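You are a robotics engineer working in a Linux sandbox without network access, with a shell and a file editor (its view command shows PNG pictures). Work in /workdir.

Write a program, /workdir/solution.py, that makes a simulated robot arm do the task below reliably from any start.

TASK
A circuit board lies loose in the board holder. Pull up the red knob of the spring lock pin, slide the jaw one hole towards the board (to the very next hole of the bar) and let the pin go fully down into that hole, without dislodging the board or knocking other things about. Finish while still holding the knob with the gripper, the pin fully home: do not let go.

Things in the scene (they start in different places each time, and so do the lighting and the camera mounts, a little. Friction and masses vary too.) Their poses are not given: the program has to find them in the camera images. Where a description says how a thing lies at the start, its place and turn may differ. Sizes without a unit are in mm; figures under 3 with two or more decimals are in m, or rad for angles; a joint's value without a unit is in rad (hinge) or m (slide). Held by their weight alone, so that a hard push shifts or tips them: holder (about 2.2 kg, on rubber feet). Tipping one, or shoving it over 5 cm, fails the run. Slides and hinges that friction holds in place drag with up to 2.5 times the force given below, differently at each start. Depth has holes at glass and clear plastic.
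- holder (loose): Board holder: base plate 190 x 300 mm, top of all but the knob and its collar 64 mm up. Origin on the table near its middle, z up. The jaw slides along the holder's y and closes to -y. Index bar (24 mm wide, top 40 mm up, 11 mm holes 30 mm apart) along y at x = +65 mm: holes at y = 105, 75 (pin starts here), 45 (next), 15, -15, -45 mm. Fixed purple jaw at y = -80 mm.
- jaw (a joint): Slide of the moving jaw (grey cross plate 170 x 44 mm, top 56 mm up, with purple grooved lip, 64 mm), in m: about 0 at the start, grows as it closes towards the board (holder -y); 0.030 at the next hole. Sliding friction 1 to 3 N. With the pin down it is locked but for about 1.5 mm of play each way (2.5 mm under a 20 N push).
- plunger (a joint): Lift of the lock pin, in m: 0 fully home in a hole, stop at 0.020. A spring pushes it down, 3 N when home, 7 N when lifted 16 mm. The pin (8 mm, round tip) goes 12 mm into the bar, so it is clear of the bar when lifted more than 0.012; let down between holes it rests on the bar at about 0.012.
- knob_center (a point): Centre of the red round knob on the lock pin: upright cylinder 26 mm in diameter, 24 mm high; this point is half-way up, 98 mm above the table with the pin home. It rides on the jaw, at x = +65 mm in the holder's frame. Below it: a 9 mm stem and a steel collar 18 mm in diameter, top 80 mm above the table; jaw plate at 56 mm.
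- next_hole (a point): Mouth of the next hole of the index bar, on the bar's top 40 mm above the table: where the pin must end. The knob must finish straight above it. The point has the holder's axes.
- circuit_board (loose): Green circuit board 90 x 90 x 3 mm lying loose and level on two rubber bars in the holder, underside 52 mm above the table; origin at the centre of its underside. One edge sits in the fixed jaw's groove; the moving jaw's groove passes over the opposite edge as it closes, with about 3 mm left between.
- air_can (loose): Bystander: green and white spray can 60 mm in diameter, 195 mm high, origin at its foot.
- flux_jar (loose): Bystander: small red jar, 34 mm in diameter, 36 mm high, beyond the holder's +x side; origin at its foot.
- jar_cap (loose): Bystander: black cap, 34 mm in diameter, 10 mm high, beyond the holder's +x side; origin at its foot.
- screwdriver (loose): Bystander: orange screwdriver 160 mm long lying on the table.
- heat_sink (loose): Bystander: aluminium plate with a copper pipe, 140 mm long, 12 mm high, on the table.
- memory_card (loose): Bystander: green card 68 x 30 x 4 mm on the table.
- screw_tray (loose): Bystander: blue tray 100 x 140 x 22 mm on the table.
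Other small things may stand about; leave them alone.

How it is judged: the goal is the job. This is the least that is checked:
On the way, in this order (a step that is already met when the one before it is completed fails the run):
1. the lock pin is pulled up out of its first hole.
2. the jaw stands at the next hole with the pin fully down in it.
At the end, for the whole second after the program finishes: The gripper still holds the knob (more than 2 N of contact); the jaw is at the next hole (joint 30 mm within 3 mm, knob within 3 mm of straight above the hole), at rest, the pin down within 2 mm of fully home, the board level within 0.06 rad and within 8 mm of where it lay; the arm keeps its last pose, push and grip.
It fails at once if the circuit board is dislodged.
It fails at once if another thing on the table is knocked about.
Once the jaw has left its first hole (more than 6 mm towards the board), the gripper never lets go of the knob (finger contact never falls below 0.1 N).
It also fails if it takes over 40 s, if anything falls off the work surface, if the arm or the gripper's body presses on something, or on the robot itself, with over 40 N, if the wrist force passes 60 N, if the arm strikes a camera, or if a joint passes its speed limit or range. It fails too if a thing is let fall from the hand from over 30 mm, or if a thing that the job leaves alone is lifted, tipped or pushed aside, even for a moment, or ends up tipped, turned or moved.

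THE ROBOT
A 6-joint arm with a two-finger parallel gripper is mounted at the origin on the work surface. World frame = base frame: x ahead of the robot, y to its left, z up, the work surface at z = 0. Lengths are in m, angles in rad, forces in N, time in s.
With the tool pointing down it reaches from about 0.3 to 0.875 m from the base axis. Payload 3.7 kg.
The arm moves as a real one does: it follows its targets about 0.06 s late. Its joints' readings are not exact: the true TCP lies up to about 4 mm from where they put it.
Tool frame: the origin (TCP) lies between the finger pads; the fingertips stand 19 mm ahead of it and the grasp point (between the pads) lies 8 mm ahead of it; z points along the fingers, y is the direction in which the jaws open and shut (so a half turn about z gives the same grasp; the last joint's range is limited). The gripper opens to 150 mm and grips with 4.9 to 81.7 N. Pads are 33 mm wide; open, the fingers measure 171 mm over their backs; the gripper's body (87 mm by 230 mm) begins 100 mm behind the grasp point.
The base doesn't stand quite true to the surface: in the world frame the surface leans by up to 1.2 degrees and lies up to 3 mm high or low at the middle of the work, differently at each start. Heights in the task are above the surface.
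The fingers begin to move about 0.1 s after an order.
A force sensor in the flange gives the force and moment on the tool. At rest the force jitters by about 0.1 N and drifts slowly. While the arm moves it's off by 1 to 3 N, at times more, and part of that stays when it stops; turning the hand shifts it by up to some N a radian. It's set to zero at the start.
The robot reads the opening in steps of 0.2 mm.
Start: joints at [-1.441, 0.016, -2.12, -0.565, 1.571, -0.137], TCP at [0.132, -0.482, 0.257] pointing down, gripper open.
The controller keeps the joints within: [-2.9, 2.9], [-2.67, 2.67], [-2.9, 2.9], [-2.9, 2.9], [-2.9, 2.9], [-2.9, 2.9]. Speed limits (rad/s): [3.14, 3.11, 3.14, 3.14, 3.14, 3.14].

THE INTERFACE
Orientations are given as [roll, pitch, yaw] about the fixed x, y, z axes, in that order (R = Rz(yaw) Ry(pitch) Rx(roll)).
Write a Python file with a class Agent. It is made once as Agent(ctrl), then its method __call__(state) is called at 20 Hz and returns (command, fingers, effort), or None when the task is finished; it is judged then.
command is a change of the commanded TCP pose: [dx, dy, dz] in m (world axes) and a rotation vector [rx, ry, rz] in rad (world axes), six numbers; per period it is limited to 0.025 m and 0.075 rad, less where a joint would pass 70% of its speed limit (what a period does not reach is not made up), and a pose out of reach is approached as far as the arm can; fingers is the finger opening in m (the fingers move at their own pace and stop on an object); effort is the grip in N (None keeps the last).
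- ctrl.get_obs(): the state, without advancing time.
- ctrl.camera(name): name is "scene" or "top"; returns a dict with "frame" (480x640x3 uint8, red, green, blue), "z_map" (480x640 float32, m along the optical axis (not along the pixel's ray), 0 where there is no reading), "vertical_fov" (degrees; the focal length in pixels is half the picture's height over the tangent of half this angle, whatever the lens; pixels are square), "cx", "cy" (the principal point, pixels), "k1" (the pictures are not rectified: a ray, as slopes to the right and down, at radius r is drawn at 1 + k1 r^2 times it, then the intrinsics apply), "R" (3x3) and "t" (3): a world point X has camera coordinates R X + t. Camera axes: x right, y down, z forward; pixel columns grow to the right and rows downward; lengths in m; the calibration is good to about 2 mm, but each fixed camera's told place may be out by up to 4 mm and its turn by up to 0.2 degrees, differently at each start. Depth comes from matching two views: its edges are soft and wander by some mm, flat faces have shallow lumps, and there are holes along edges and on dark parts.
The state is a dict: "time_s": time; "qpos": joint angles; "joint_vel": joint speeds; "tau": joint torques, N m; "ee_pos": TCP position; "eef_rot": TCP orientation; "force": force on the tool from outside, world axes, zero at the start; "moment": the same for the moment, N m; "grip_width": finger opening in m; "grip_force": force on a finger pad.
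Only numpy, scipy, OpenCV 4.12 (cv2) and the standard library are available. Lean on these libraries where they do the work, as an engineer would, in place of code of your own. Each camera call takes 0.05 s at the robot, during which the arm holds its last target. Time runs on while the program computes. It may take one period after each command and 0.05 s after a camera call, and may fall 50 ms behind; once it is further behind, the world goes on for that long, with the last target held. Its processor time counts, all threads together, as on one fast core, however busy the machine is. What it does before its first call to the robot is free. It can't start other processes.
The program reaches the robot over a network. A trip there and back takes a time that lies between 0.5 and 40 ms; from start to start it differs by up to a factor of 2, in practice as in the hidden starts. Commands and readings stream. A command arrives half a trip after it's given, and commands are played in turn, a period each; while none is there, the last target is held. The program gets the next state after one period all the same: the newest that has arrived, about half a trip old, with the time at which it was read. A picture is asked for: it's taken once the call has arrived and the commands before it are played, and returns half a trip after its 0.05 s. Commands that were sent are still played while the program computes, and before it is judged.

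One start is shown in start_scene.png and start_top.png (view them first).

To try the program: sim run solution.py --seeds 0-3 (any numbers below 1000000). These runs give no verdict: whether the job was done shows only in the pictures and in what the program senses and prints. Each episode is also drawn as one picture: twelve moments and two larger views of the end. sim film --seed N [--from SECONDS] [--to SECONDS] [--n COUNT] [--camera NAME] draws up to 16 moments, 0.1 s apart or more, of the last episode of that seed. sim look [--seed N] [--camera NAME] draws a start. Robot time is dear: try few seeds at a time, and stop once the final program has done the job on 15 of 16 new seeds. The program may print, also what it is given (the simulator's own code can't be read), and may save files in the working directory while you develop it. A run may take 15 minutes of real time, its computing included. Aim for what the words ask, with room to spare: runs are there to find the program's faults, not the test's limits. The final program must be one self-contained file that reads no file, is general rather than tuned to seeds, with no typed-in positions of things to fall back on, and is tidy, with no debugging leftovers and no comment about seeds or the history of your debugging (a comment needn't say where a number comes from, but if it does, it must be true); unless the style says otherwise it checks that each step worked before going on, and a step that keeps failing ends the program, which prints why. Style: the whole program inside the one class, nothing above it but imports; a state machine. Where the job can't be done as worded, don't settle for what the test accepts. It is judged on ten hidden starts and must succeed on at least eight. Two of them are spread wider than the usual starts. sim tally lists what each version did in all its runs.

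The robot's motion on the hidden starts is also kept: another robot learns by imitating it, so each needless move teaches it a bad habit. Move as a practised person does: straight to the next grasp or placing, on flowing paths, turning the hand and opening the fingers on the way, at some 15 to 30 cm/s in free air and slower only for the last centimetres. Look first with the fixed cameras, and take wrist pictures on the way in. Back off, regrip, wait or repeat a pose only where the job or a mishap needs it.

View /workdir/start_scene.png

View /workdir/start_top.png

```bash
cd /workdir; ls -la; sim --help; sim run --help; nproc; python3 -V
```

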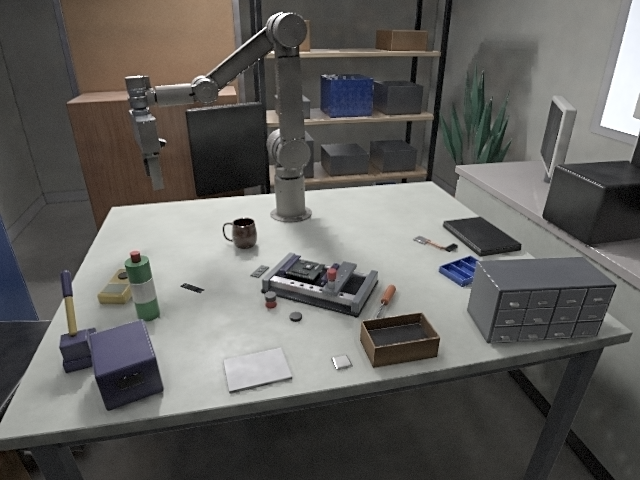

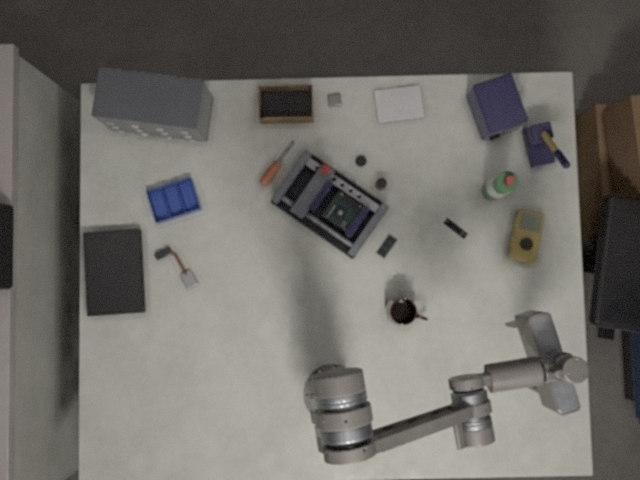

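```text
total 808
drwxr-xr-x  3 agent agent   4096 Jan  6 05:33 .
drwxr-xr-x 23 root  root    4096 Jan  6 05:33 ..
drwxr-xr-x  2 agent agent   4096 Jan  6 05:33 pics
-rw-r--r--  1 agent agent 420912 Jan  1  1970 start_scene.png
-rw-r--r--  1 agent agent 390015 Jan  1  1970 start_top.png
usage: sim [-h] {run,look,film,tally} ...

positional arguments:
  {run,look,film,tally}

options:
  -h, --help            show this help message and exit
usage: sim run [-h] [--seeds SEEDS] [--film] program

positional arguments:
  program

options:
  -h, --help     show this help message and exit
  --seeds SEEDS
  --film
4
Python 3.13.15
```

```bash
cd /workdir; mkdir -p data; cat > cap.py <<'E'
import numpy as np, pickle, time, os
class Agent:
    def __init__(s, ctrl):
        s.c=ctrl
    def __call__(s, st):
        d={'st':st}
        for n in ('top','scene'):
            d[n]=[s.c.camera(n) for _ in range(2)]
        k=len(os.listdir('/workdir/data'))
        pickle.dump(d,open('/workdir/data/c%03d.pkl'%k,'wb'))
        print(k,st)
        for n in ('top','scene'):
            print({a:b for a,b in d[n][0].items() if a not in('frame','z_map')})
        return None
E
sim run cap.py --seeds 0-0; sim look --help; sim film --help; ls pics data; sim tally
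```

```text
seed 0: ran (1.63 s)
  peaks (forces smoothed over 0.04 s; joint_speed as a share of its limit): {'wrist_N': 0.03, 'joint_speed': 0.0}
  printed:
    0 {'time_s': 0.0, 'qpos': array([-1.4408109 ,  0.01639351, -2.12044849, -0.56427176,  1.57080167,
           -0.136832  ]), 'joint_vel': array([ 0.00164034, -0.00096167, -0.00452585, -0.00199044, -0.00269243,
           -0.00018709]), 'tau': array([-6.03470867e-02, -1.71132443e+01,  1.68323310e+01, -4.78146930e+00,
           -7.91777099e-03,  4.43696536e-03]), 'ee_pos': array([ 0.13177185, -0.48178496,  0.25677429]), 'eef_rot': array([-3.14134539e+00,  1.75660102e-03, -1.30397868e+00]), 'force': array([0., 0., 0.]), 'moment': array([-7.20445265e-05, -1.01368950e-03,  6.13191323e-04]), 'grip_force': 0.0, 'grip_width': 0.149947}
    {'vertical_fov': 41.6571898386928, 'cx': 317.3395235895746, 'cy': 238.68763471169595, 'k1': -0.0037023627745605327, 'R': array([[-0.00593122, -0.99993015, -0.01022355],
           [-0.9963312 ,  0.00678212, -0.08531203],
           [ 0.08537541,  0.00968004, -0.99630183]]), 't': array([0.01681024, 0.47635148, 1.83370996])}
    {'vertical_fov': 58.8713800681109, 'cx': 317.678541041219, 'cy': 242.80673129300027, 'k1': -0.06186198941059326, 'R': array([[ 0.21367937,  0.97678329,  0.01534703],
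           [ 0.47155411, -0.08937242, -0.87729658],
           [-0.85555704,  0.19469714, -0.47970321]]), 't': array([-0.12711518, -0.14253508,  1.74389946])}
1 run
usage: sim look [-h] [--seed SEED] [--camera CAMERA]

options:
  -h, --help       show this help message and exit
  --seed SEED
  --camera CAMERA
usage: sim film [-h] [--seed SEED] [--from START] [--to STOP] [--n N]
                [--camera CAMERA]

options:
  -h, --help       show this help message and exit
  --seed SEED
  --from START
  --to STOP
  --n N
  --camera CAMERA
data:
c000.pkl

pics:
version 1, cap.py: 1 runs, on seeds 0; peak wrist force 0 N, highest fall 0 mm, largest shift of a thing to be left alone 0 mm
The program as it stands hasn't run.
```

```bash
cd /workdir; sed -i '/print(/d;/^        for n in (.top.,.scene.):$/{x;s/^/x/;/xx/{x;d};x}' cap.py; cat cap.py; sim run cap.py --seeds 1-11 | grep seed; ls data pics
cat > v.py <<'E'
import pickle,glob,cv2,numpy as np
fs=sorted(glob.glob('data/c*.pkl'))
ims=[pickle.load(open(f,'rb'))['top'][0]['frame'][40:340,130:530,::-1] for f in fs]
cv2.imwrite('pics/tops.png',np.vstack([np.hstack(ims[i:i+4]) for i in range(0,12,4)]))
ims=[pickle.load(open(f,'rb'))['scene'][0]['frame'][130:430,130:530,::-1] for f in fs]
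cv2.imwrite('pics/scenes.png',np.vstack([np.hstack(ims[i:i+4]) for i in range(0,12,4)]))
E
python3 v.py
```

```text
import numpy as np, pickle, time, os
class Agent:
    def __init__(s, ctrl):
        s.c=ctrl
    def __call__(s, st):
        d={'st':st}
        for n in ('top','scene'):
            d[n]=[s.c.camera(n) for _ in range(2)]
        k=len(os.listdir('/workdir/data'))
        pickle.dump(d,open('/workdir/data/c%03d.pkl'%k,'wb'))
        return None
seed 1: ran (1.64 s)
seed 2: ran (1.66 s)
seed 3: ran (1.64 s)
seed 4: ran (1.66 s)
seed 5: ran (1.66 s)
seed 6: ran (1.6 s)
seed 7: ran (1.61 s)
seed 8: ran (1.62 s)
seed 9: ran (1.66 s)
seed 10: ran (1.63 s)
seed 11: ran (1.66 s)
data:
c000.pkl
c001.pkl
c002.pkl
c003.pkl
c004.pkl
c005.pkl
c006.pkl
c007.pkl
c008.pkl
c009.pkl
c010.pkl
c011.pkl

pics:
```

View /workdir/pics/tops.png

View /workdir/pics/scenes.png

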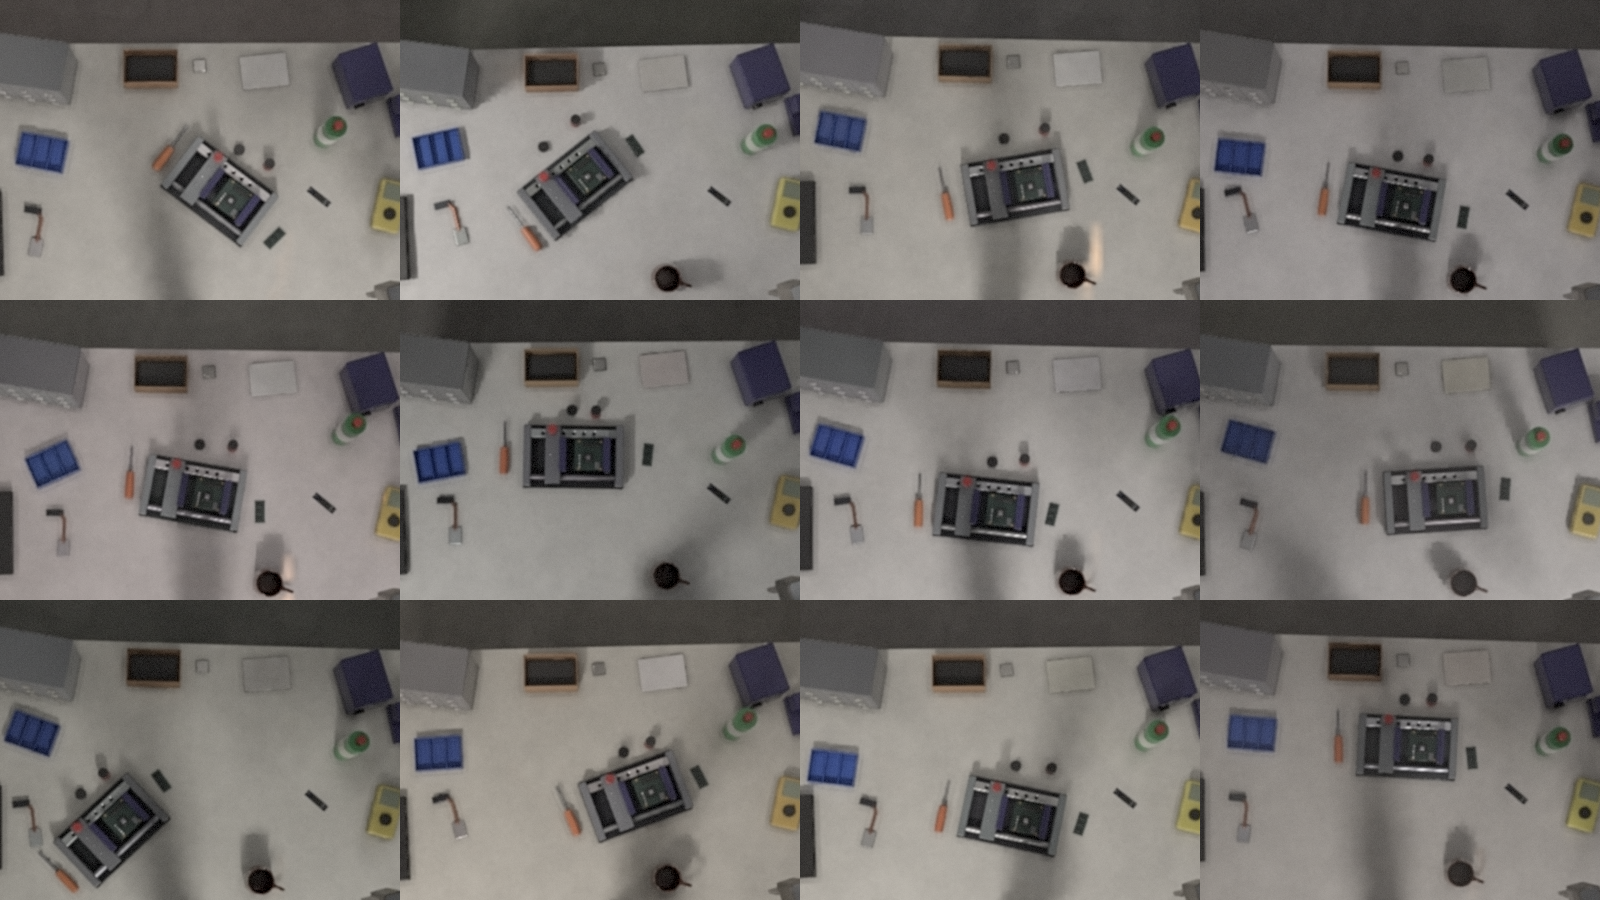

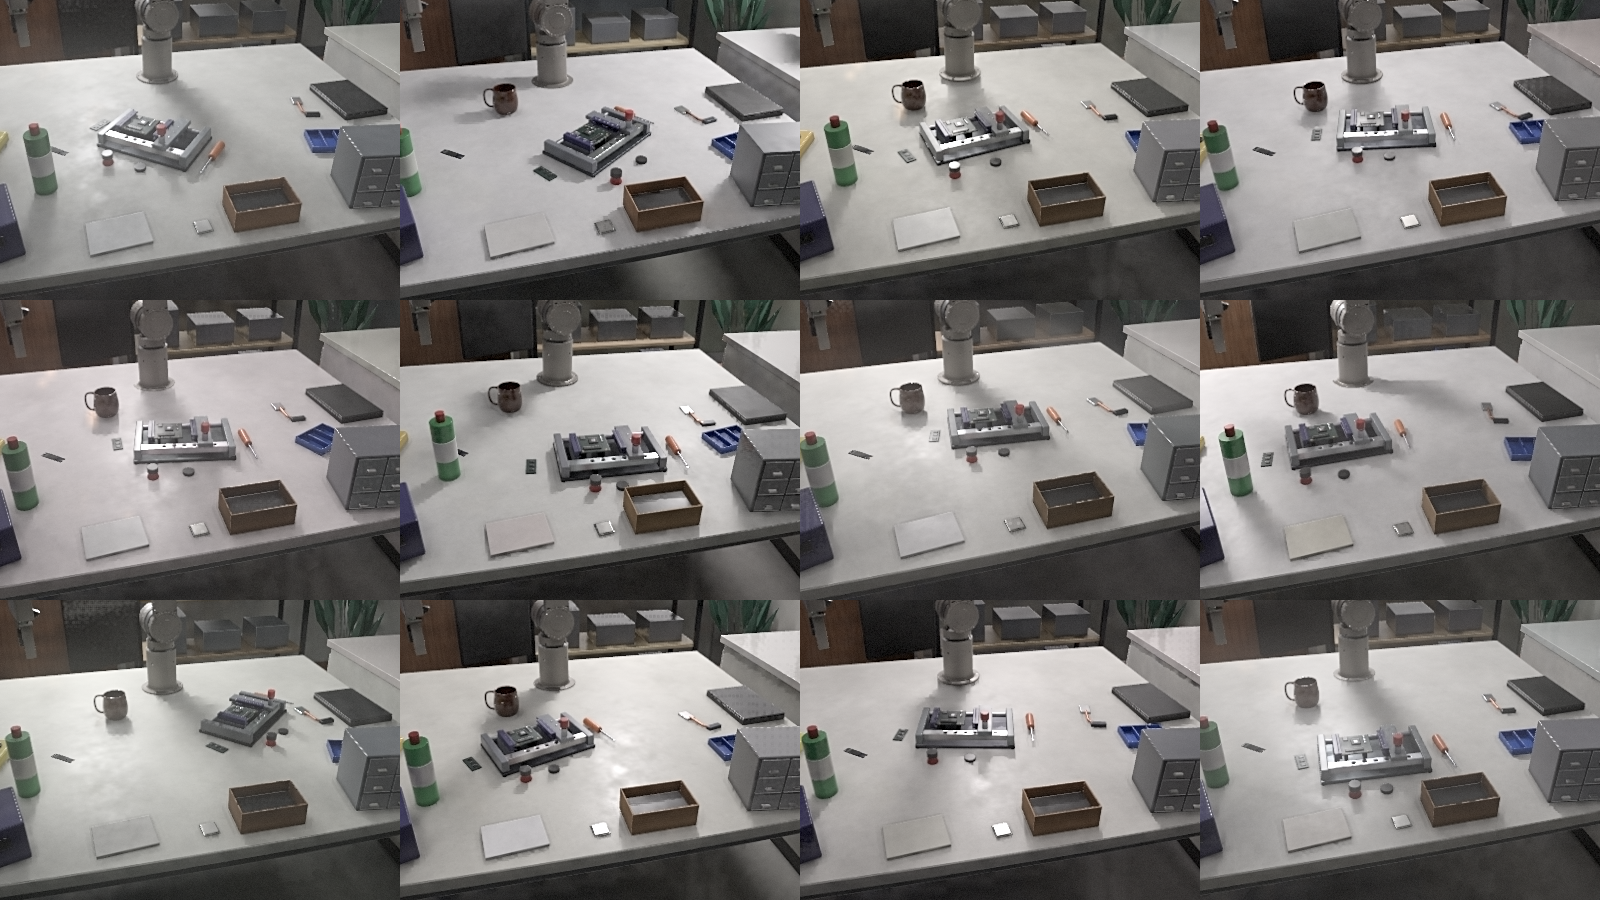

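```bash
cd /workdir; cat > lib.py <<'E'
import pickle,glob,cv2,numpy as np
def load(i): return pickle.load(open('data/c%03d.pkl'%i,'rb'))
def cloud(c):
    z=c['z_map'];h,w=z.shape;f=h/2/np.tan(np.radians(c['vertical_fov'])/2)
    u,v=np.meshgrid(np.arange(w),np.arange(h))
    d=np.stack([(u-c['cx'])/f,(v-c['cy'])/f],-1);r=d.copy()
    for _ in range(5): r=d/(1+c['k1']*(r**2).sum(-1,keepdims=True))
    P=np.dstack([r*z[...,None],z])
    return (P-c['t'])@c['R'],z>0
E
cat > v2.py <<'E'
from lib import *
rows=[]
for i,(ut,vt,us,vs) in {0:(350,230,285,270),5:(305,195,340,280),8:(240,270,375,250)}.items():
    d=load(i);row=[]
    for n,(u,v) in (('top',(ut,vt)),('scene',(us,vs))):
        c=d[n][0];P,ok=cloud(c)
        s=np.s_[v-70:v+70,u-70:u+70]
        hz=cv2.applyColorMap(np.clip((P[...,2]+.02)/.14*255,0,255).astype(np.uint8),cv2.COLORMAP_TURBO);hz[~ok]=0
        row+=[cv2.resize(x[s],None,fx=3,fy=3,interpolation=0) for x in (c['frame'][...,::-1],hz)]
        print(n,np.std((d[n][0]['z_map']-d[n][1]['z_map'])[s][ok[s]&(d[n][1]['z_map'][s]>0)]))
    rows.append(np.hstack(row))
cv2.imwrite('pics/d.png',np.vstack(rows))
E
python3 v2.py
```

View /workdir/pics/d.png

```text
top 0.007942544
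scene 0.006332133
top 0.0080706505
scene 0.0066503338
top 0.007831024
scene 0.011369645
```

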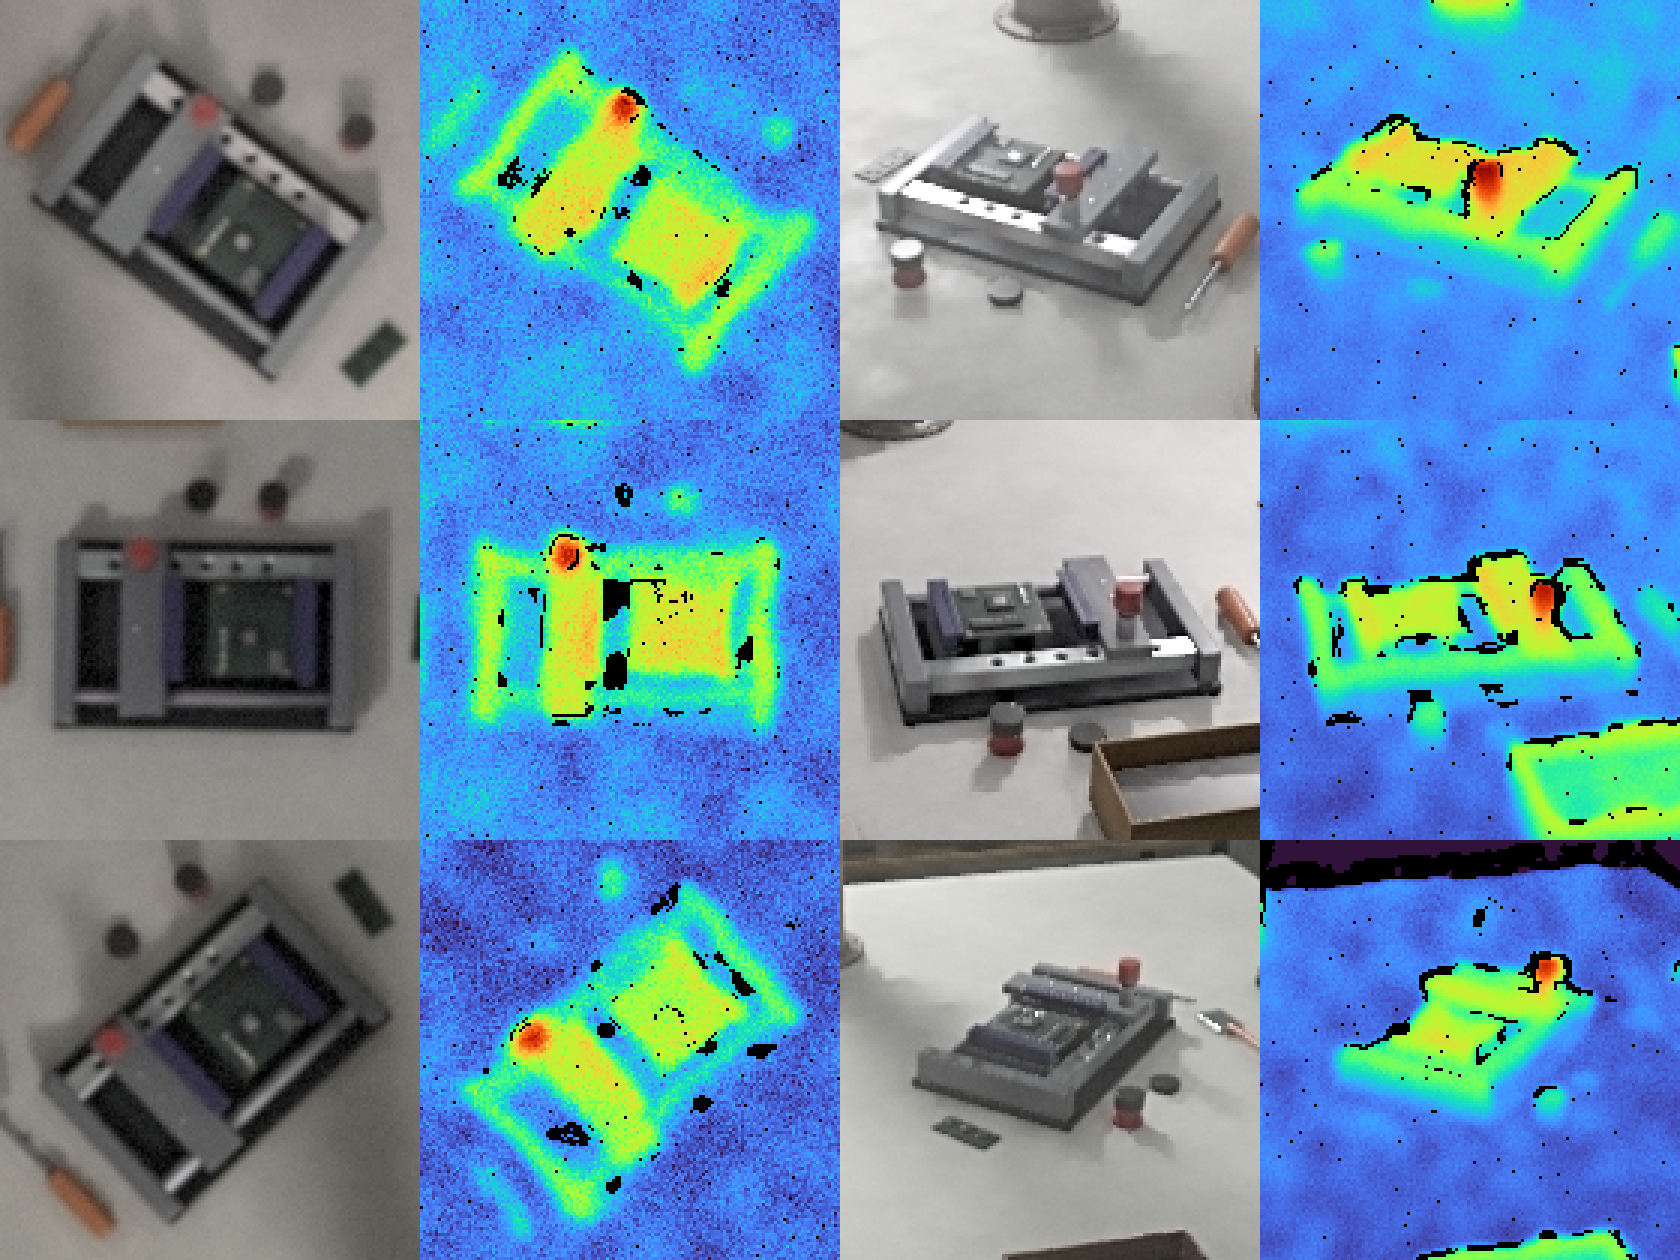

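```bash
cd /workdir; cat > p1.py <<'E'
from lib import *
import time
def project(c,X):
    p=X@c['R'].T+c['t'];s=p[...,:2]/p[...,2:];f=240/np.tan(np.radians(c['vertical_fov'])/2)
    return s*(1+c['k1']*(s**2).sum(-1,keepdims=True))*f+[c['cx'],c['cy']]
def plane(P,ok):
    Q=P[::4,::4][ok[::4,::4]];Q=Q[(abs(Q[:,2])<.04)&(Q[:,0]>.15)&(Q[:,0]<.9)&(abs(Q[:,1])<.55)]
    A=np.c_[Q[:,:2],np.ones(len(Q))];k=np.ones(len(Q),bool)
    for tol in (.02,.012,.009,.009):
        w=np.linalg.lstsq(A[k],Q[k,2],rcond=None)[0];k=abs(A@w-Q[:,2])<tol
    return w
tiles=[]
for i in range(12):
    d=load(i);out=[];t=[]
    for n in('top','scene'):
        c=d[n][0];P,ok=cloud(c);w=plane(P,ok);H=P[...,2]-P[...,:2]@w[:2]-w[2]
        f=c['frame'].astype(np.float32);r,g,b=f[...,0],f[...,1],f[...,2]
        red=(r-np.maximum(g,b)-1.5*np.maximum(g-b,0))/(r+20)
        m=(red>.15)&ok&(H>.07)&(H<.135)&(P[...,0]>.2)&(P[...,0]<.9)&(abs(P[...,1])<.5)
        nl,lab,stt,cen=cv2.connectedComponentsWithStats(m.astype(np.uint8))
        k=1+np.argmax(stt[1:,4]);u,v=np.round(cen[k]).astype(int)
        print(i,n,np.round(np.degrees(w[:2]),2),'z mid %.1f'%(1e3*(w@[.55,0,1])),stt[1:,4],np.round(np.median(P[lab==k],0),4),np.median(f[lab==k],0),np.round(-c['R'].T@c['t'],2))
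        s=np.s_[v-15:v+15,u-15:u+15]
        t+=[cv2.resize(x,None,fx=8,fy=8,interpolation=0) for x in (c['frame'][s][...,::-1],cv2.applyColorMap(np.clip(red[s]*500,0,255).astype(np.uint8),cv2.COLORMAP_TURBO))]
    tiles.append(np.hstack(t))
cv2.imwrite('pics/k.png',np.vstack([np.hstack(tiles[i:i+2]) for i in range(0,12,2)]))
E
python3 p1.py
```

View /workdir/pics/k.png

```text
0 top [0.04 0.79] z mid 6.1 [74] [ 0.5905 -0.0721  0.0923] [135.  83.  81.] [ 0.32 -0.    1.87]
0 scene [-0.21  0.82] z mid 8.0 [53] [ 0.5852 -0.0751  0.107 ] [116.  89.  89.] [ 1.59 -0.23  0.71]
1 top [-1.03  0.15] z mid -4.7 [33] [0.5286 0.1546 0.0843] [137.  77.  77.] [0.33 0.03 1.89]
1 scene [-0.9   0.14] z mid -3.4 [43 13  1 64] [0.5414 0.1442 0.0939] [112.5  70.   70.5] [ 1.6  -0.24  0.66]
2 top [1.18 0.28] z mid -0.8 [36] [0.5445 0.0245 0.084 ] [110.   63.   62.5] [0.29 0.02 1.89]
2 scene [1.17 0.26] z mid -2.0 [40 54] [0.5488 0.0321 0.0919] [94.  56.5 54.5] [ 1.59 -0.24  0.72]
3 top [0.53 0.81] z mid 7.3 [50  2] [0.5482 0.0445 0.099 ] [91.  51.5 51. ] [0.31 0.02 1.89]
3 scene [0.26 1.06] z mid 0.6 [56  1  1 51] [ 0.215  -0.2013  0.0738] [16.   2.5  0. ] [ 1.6  -0.23  0.7 ]
4 top [-0.61 -0.21] z mid 3.0 [77] [0.5734 0.0657 0.0969] [111.  66.  66.] [0.33 0.02 1.9 ]
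4 scene [-0.75 -0.13] z mid 5.8 [65] [0.5767 0.066  0.1012] [115.  80.  81.] [ 1.61 -0.2   0.69]
5 top [-0.05  1.08] z mid 4.0 [61] [0.6596 0.1117 0.0925] [107.  58.  58.] [0.31 0.01 1.88]
5 scene [-0.05  1.02] z mid 0.1 [14  9  1 61] [0.6645 0.1064 0.1009] [92. 54. 54.] [ 1.59 -0.25  0.69]
6 top [0.69 0.92] z mid 10.6 [59] [0.5096 0.0944 0.0935] [105.  57.  58.] [ 0.28 -0.01  1.87]
6 scene [0.4  0.92] z mid 6.6 [74] [0.5148 0.0949 0.1036] [120.5  81.   80. ] [ 1.57 -0.25  0.68]
7 top [-0.7   0.11] z mid 0.3 [77] [ 0.5402 -0.0661  0.092 ] [105.  66.  66.] [0.37 0.01 1.88]
7 scene [-0.79  0.21] z mid 0.9 [ 1  2  1 59] [ 0.54   -0.0664  0.0984] [105.  68.  68.] [ 1.6  -0.23  0.69]
8 top [-0.43 -0.04] z mid -3.4 [98] [0.3801 0.3183 0.0878] [108.  62.  62.] [0.35 0.04 1.88]
8 scene [-0.41 -0.25] z mid -1.5 [50] [0.3818 0.3185 0.0902] [112.5  74.5  71.5] [ 1.62 -0.22  0.67]
9 top [-0.64 -0.36] z mid -12.5 [57] [ 0.5335 -0.0419  0.0749] [122.  70.  69.] [0.34 0.04 1.89]
9 scene [-0.68 -0.29] z mid 1.4 [ 7 29  2  1  2 61] [ 0.5262 -0.047   0.0969] [94. 61. 60.] [ 1.6  -0.21  0.67]
10 top [ 0.45 -0.46] z mid 3.1 [55] [0.498  0.0097 0.0865] [121.  72.  71.] [0.29 0.03 1.89]
10 scene [ 0.29 -0.45] z mid 1.3 [49  1] [0.5122 0.003  0.096 ] [77. 46. 46.] [ 1.58 -0.2   0.71]
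11 top [-0.71  0.64] z mid 4.4 [81] [0.678  0.0143 0.0912] [85. 52. 52.] [0.36 0.   1.9 ]
11 scene [-0.58  0.57] z mid -1.0 [67] [0.682  0.0163 0.0961] [108.  81.  81.] [ 1.6  -0.22  0.68]
```

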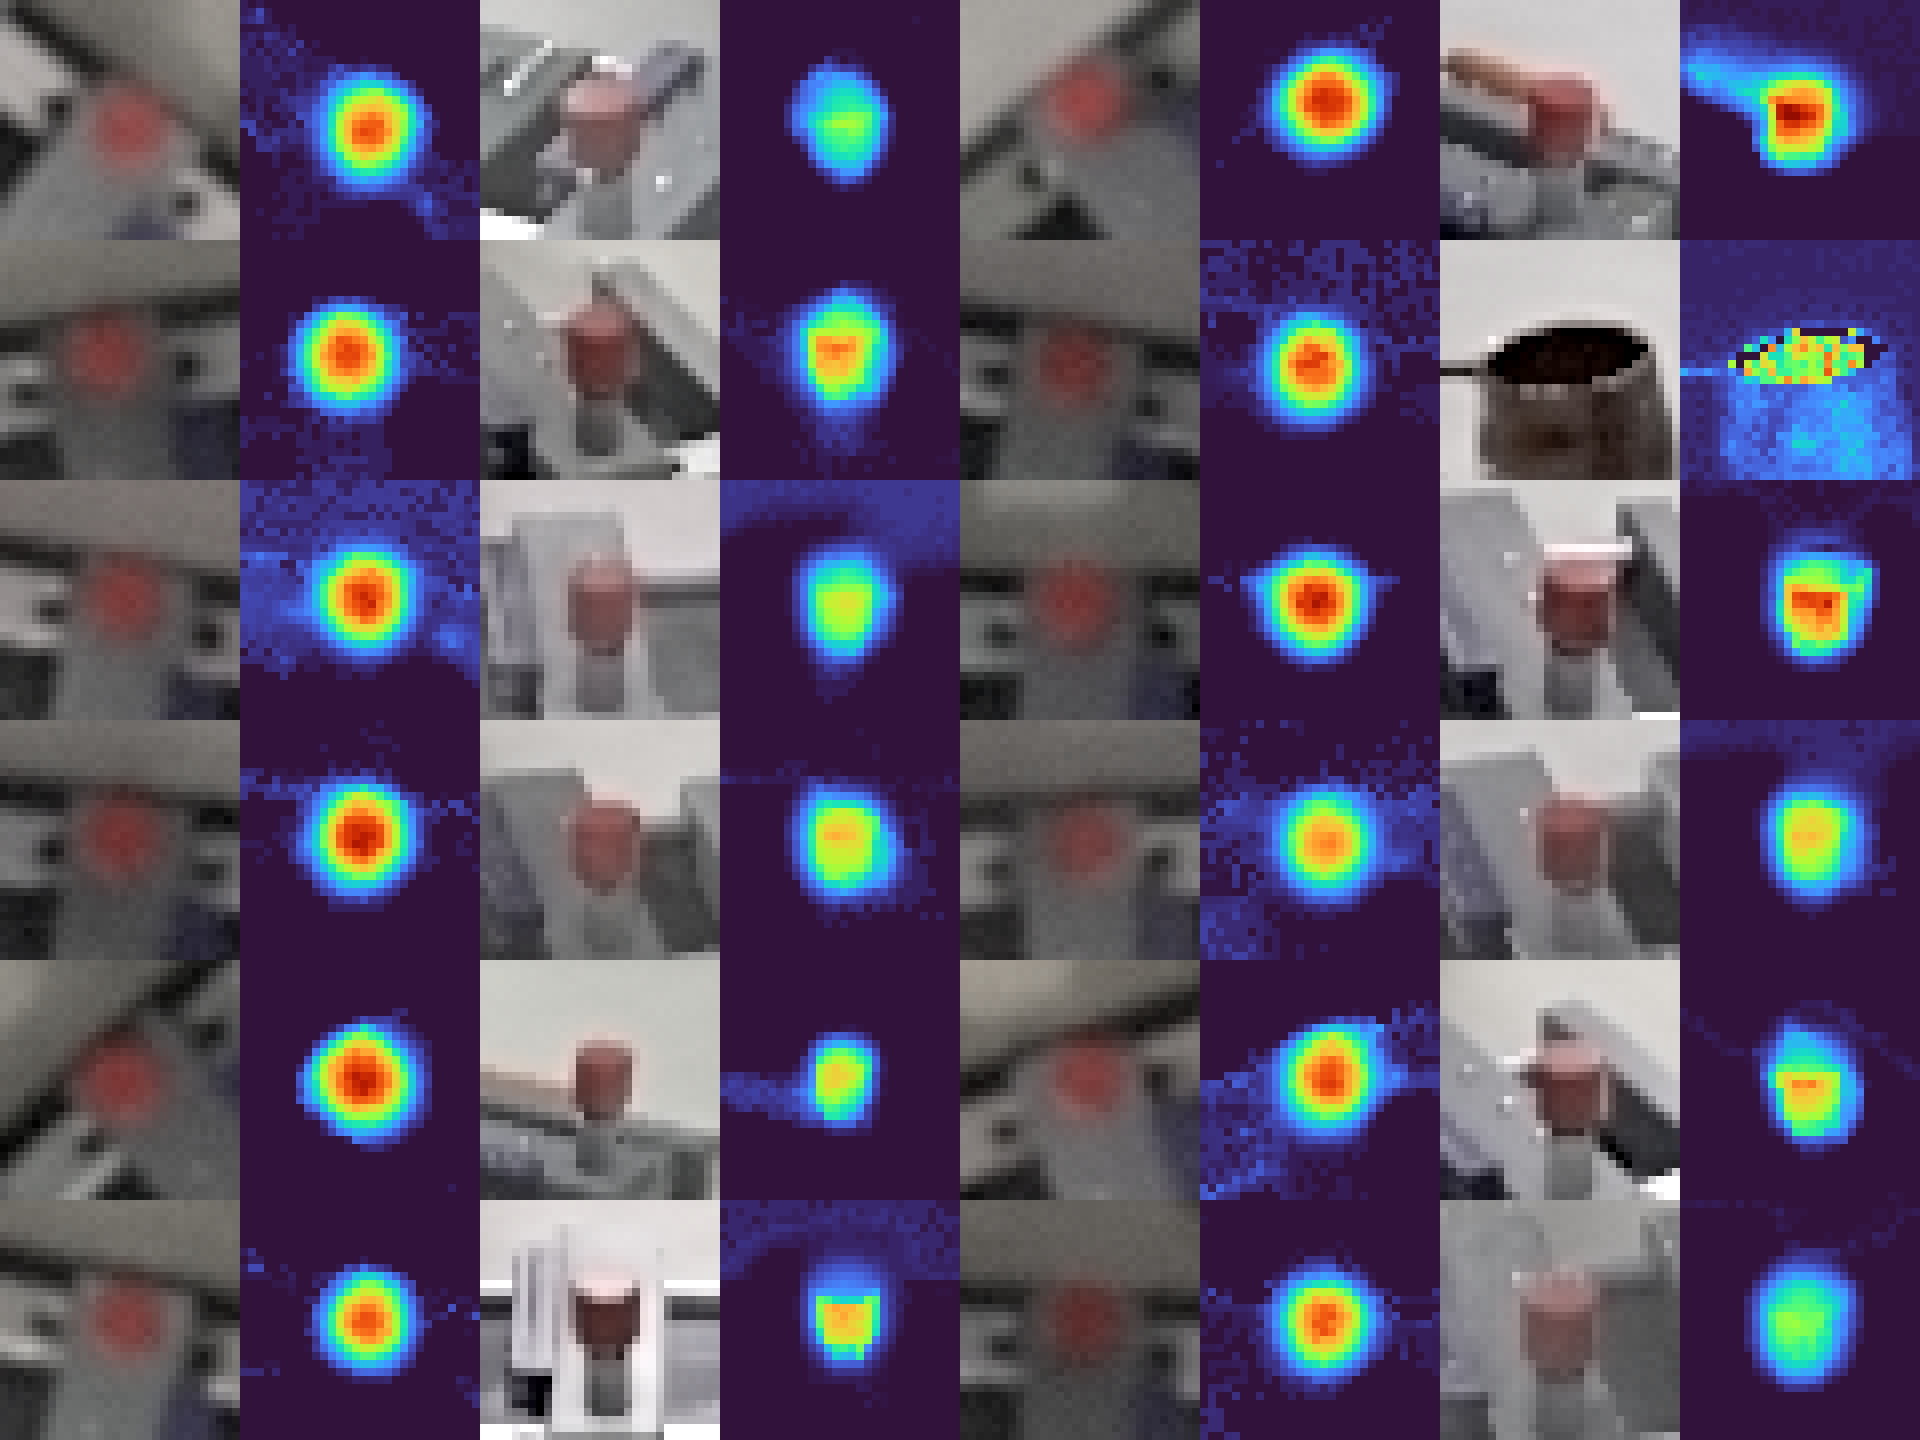

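```bash
cd /workdir; cat > p2.py <<'E'
from lib import *
src=open('p1.py').read().split('tiles=[]')[0];exec(src)
def rays(c,uv):
    f=240/np.tan(np.radians(c['vertical_fov'])/2);d=(uv-[c['cx'],c['cy']])/f;r=d
    for _ in range(5): r=d/(1+c['k1']*(r@r))
    v=np.r_[r,1]@c['R'];return -c['R'].T@c['t'],v/np.linalg.norm(v)
def chroma(c):
    f=c['frame'].astype(np.float32);r,g,b=f[...,0],f[...,1],f[...,2]
    return r-g-2*abs(g-b)
Hs=[];Is=[]
for i in range(12):
    d=load(i);c=d['top'][0];P,ok=cloud(c);w=plane(P,ok);H=P[...,2]-P[...,:2]@w[:2]-w[2]
    P2,ok2=cloud(d['scene'][0]);w2=plane(P2,ok2);wm=.35*w+.65*w2
    a=cv2.GaussianBlur(chroma(c),(0,0),2)
    m=ok&(H>.07)&(H<.135)&(P[...,0]>.2)&(P[...,0]<.9)&(abs(P[...,1])<.5)
    v,u=np.unravel_index(np.argmax(a*m),a.shape);pts=[]
    for n in ('top','scene'):
        cc=d[n][0];a=cv2.GaussianBlur(chroma(cc),(0,0),1)
        if n=='scene':
            u,v=np.round(project(cc,pts[0])).astype(int)
        s=a[v-9:v+10,u-9:u+10];ww=np.clip(s-.4*s.max(),0,.3*s.max());yy,xx=np.mgrid[-9:10,-9:10]
        uv=np.array([u+(ww*xx).sum()/ww.sum(),v+(ww*yy).sum()/ww.sum()])
        o,r=rays(cc,uv);nn=np.r_[-wm[:2],1];t=(wm[2]+.098-nn@o)/(nn@r);pts.append(o+t*r);print('   pk',round(s.max()),end='')
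    K=pts[0]
    g=cv2.cvtColor(c['frame'],cv2.COLOR_RGB2GRAY).astype(np.float32)
    def rect(img,yaw,h=.045,res=.002):
        x,y=np.meshgrid(np.arange(-.11,.11,res)-.065,np.arange(-.17,.17,res)-.075)
        X=K[0]+np.cos(yaw)*x-np.sin(yaw)*y;Y=K[1]+np.sin(yaw)*x+np.cos(yaw)*y
        uv=project(c,np.dstack([X,Y,wm[0]*X+wm[1]*Y+wm[2]+h])).astype(np.float32)
        return cv2.remap(img,uv,None,cv2.INTER_LINEAR)
    Hc=np.where(ok,np.clip(H,0,.06),.01).astype(np.float32)
    ys=np.radians(np.arange(-180,180,4));y0=ys[np.argmax([rect(Hc,y,res=.005).mean() for y in ys])]
    def sh(y,im):
        r=rect(im,y);return (np.diff(r.mean(0))**2).sum()*r.shape[0]+(np.diff(r.mean(1))**2).sum()*r.shape[1]
    ys=y0+np.radians(np.arange(-14,14,.1));y1=ys[np.argmax([sh(y,g) for y in ys])]
    g2=cv2.cvtColor(d['top'][1]['frame'],cv2.COLOR_RGB2GRAY).astype(np.float32);y2=ys[np.argmax([sh(y,g2) for y in ys])]
    print(i,np.round(K,4),np.round((pts[1]-K)*1e3,1),np.degrees([y0,y1,y2]).round(2))
    Hs.append(rect(np.where(ok,H,.01).astype(np.float32),y1));Is.append(rect(c['frame'],y1))
Hm=np.mean(Hs,0);np.set_printoptions(linewidth=200);print((Hm[2::5,2::5]*1e3).round().astype(int))
Is+=[np.mean(Is,0).astype(np.uint8),cv2.applyColorMap(np.clip(Hm*2500,0,255).astype(np.uint8),cv2.COLORMAP_TURBO)[...,::-1]]
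cv2.imwrite('pics/r.png',cv2.resize(np.vstack([np.hstack(Is[:7]),np.hstack(Is[7:])])[...,::-1],None,fx=2,fy=2))
E
python3 p2.py
```

View /workdir/pics/r.png

```text
   pk 64   pk 360 [ 0.5872 -0.0737  0.1042] [-13.  -0.   0.] [-40.  -37.7 -37.7]
   pk 72   pk 641 [0.5355 0.1532 0.0948] [-3.6 -7.5  0. ] [36.  37.4 37.4]
   pk 57   pk 442 [0.5453 0.0302 0.0964] [-2.1  2.9 -0. ] [ 8.  11.1 11.1]
   pk 48   pk 433 [0.5467 0.0483 0.1018] [ 4.8 -0.8  0. ] [-12.   -9.5  -9.5]
   pk 60   pk 404 [0.5743 0.0654 0.1023] [-2.7  3.   0. ] [-12.   -9.4  -9.4]
   pk 59   pk 495 [0.6599 0.1143 0.1014] [ 1.9 -2.5 -0. ] [-4.  -1.6 -1.6]
   pk 59   pk 486 [0.5124 0.0944 0.1072] [2.4 1.7 0. ] [-8.  -4.7 -4.7]
   pk 48   pk 487 [ 0.5406 -0.0671  0.0986] [-7.7  3.9  0.1] [0.  4.2 4.2]
   pk 63   pk 418 [0.3802 0.3185 0.0961] [ 6.2 -1.2 -0. ] [44. 45. 45.]
   pk 59   pk 409 [ 0.5331 -0.0449  0.095 ] [-13.5   1.9   0.1] [12.  18.6 18.7]
   pk 57   pk 3210 [0.499  0.0087 0.0996] [12.8 -3.9  0.1] [-16.  -12.1 -12.1]
   pk 43   pk 3411 [0.6784 0.014  0.0977] [1.2 3.  0. ] [-8.  -1.6 -1.6]
[[ 0 -2 -2 -2 -2 -3  0 -1  0  1  0  0  0  0  1  0  2  0 -1 -1 -1 -1]
 [ 0 -2 -2 -3 -2 -2 -3  0  1  1  1  0 -1  0 -1  0  1  0 -2 -3  0 -1]
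 [-1 -1 -3 -2 -1  1  3  3  4  3  4  2  3  1  0 -1  2  0 -1 -1  0 -1]
 [-3 -1  5  8 11 15 14 14 15 13 11 15 15 16 16 15 15 13 12  9  3  0]
 [ 0  8 24 32 35 38 41 38 37 37 39 38 36 34 37 37 37 38 36 28 11  2]
 [-2 10 29 39 42 41 41 41 42 40 40 40 40 36 36 36 39 41 38 28 13  1]
 [-1  6 18 26 35 28 27 26 24 21 24 23 23 24 23 23 31 37 30 18  6  1]
 [ 0  5 12 21 32 25 23 24 24 25 26 24 25 27 30 32 36 37 30 14  4  1]
 [ 2  6 13 20 32 27 47 53 54 52 54 51 54 54 51 54 45 40 29 12  4  1]
 [ 5  7 11 20 31 27 49 55 60 62 60 61 62 62 60 56 44 39 31 11  4  0]
 [ 0  8 11 22 29 24 34 54 59 54 57 58 57 60 57 45 39 39 30 15  2  0]
 [ 2  7 13 21 30 20 30 52 57 56 54 57 58 54 55 41 35 35 29 12  3  1]
 [ 2  8 12 21 30 22 28 52 57 56 55 56 58 57 50 35 31 30 27 10  2  0]
 [ 2  4 12 20 31 20 27 50 57 55 57 58 56 59 54 36 32 33 27 10  2  0]
 [ 0  4  9 19 28 18 30 50 54 58 57 56 54 57 53 39 34 32 25 11  2 -1]
 [ 1  3  8 16 28 18 29 52 52 57 56 57 56 52 44 41 33 27 24  8  2 -2]
 [-1  4  9 16 28 18 27 50 54 54 56 56 55 54 52 41 33 33 27  9  1  1]
 [ 0  4  7 17 27 19 22 43 48 51 46 48 50 50 48 39 31 32 25 11  1  0]
 [-2  4  8 15 27 20 16 22 25 24 28 29 25 22 21 21 27 30 27 12  2 -4]
 [-2  2  9 16 26 19 12 12 13 14 14 14 15 14 13 17 26 33 27 13  2 -2]
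 [-1  3 10 18 28 23 20 30 29 30 30 30 27 28 28 28 36 35 29 15  3 -1]
 [-1  6 13 22 32 27 45 54 56 56 56 55 55 55 52 52 44 29 31 14  3 -1]
 [ 0  7 21 42 46 44 54 62 61 60 62 59 61 60 59 57 50 47 43 27  7 -1]
 [ 0  8 26 52 57 56 58 58 55 57 57 56 57 53 56 56 55 64 67 47 12  0]
 [ 0 10 28 52 59 58 59 58 56 57 56 54 52 55 55 55 63 83 94 56 11  1]
 [ 4  9 28 50 58 57 53 54 53 53 49 53 52 51 54 56 62 75 80 52 13  2]
 [ 3  9 25 42 49 46 42 42 39 38 35 37 37 35 39 43 46 60 57 36  7 -2]
 [ 2  6 14 26 35 26 21 15 15 15 14 17 17 17 18 22 32 31 33 17  4  0]
 [ 1  6 12 19 29 20 13 10  9  7  9  8  8 10  8 17 30 35 26 12  0 -1]
 [ 2  7 11 20 28 20 11 10 11 10  9  8  9 11 11 16 31 37 29 11  2  0]
 [ 1  6 14 25 31 21 18 16 15 15 15 13 12 12 15 19 33 37 30 15  2  0]
 [ 1 11 25 34 39 38 34 35 35 34 33 31 31 29 27 29 40 41 38 24  8  1]
 [ 0 10 31 41 41 40 40 38 39 40 41 39 39 38 40 39 39 39 39 28  9  1]
 [ 1  7 18 23 22 20 17 18 19 16 19 18 18 20 22 22 21 19 20 15  5 -2]]
```

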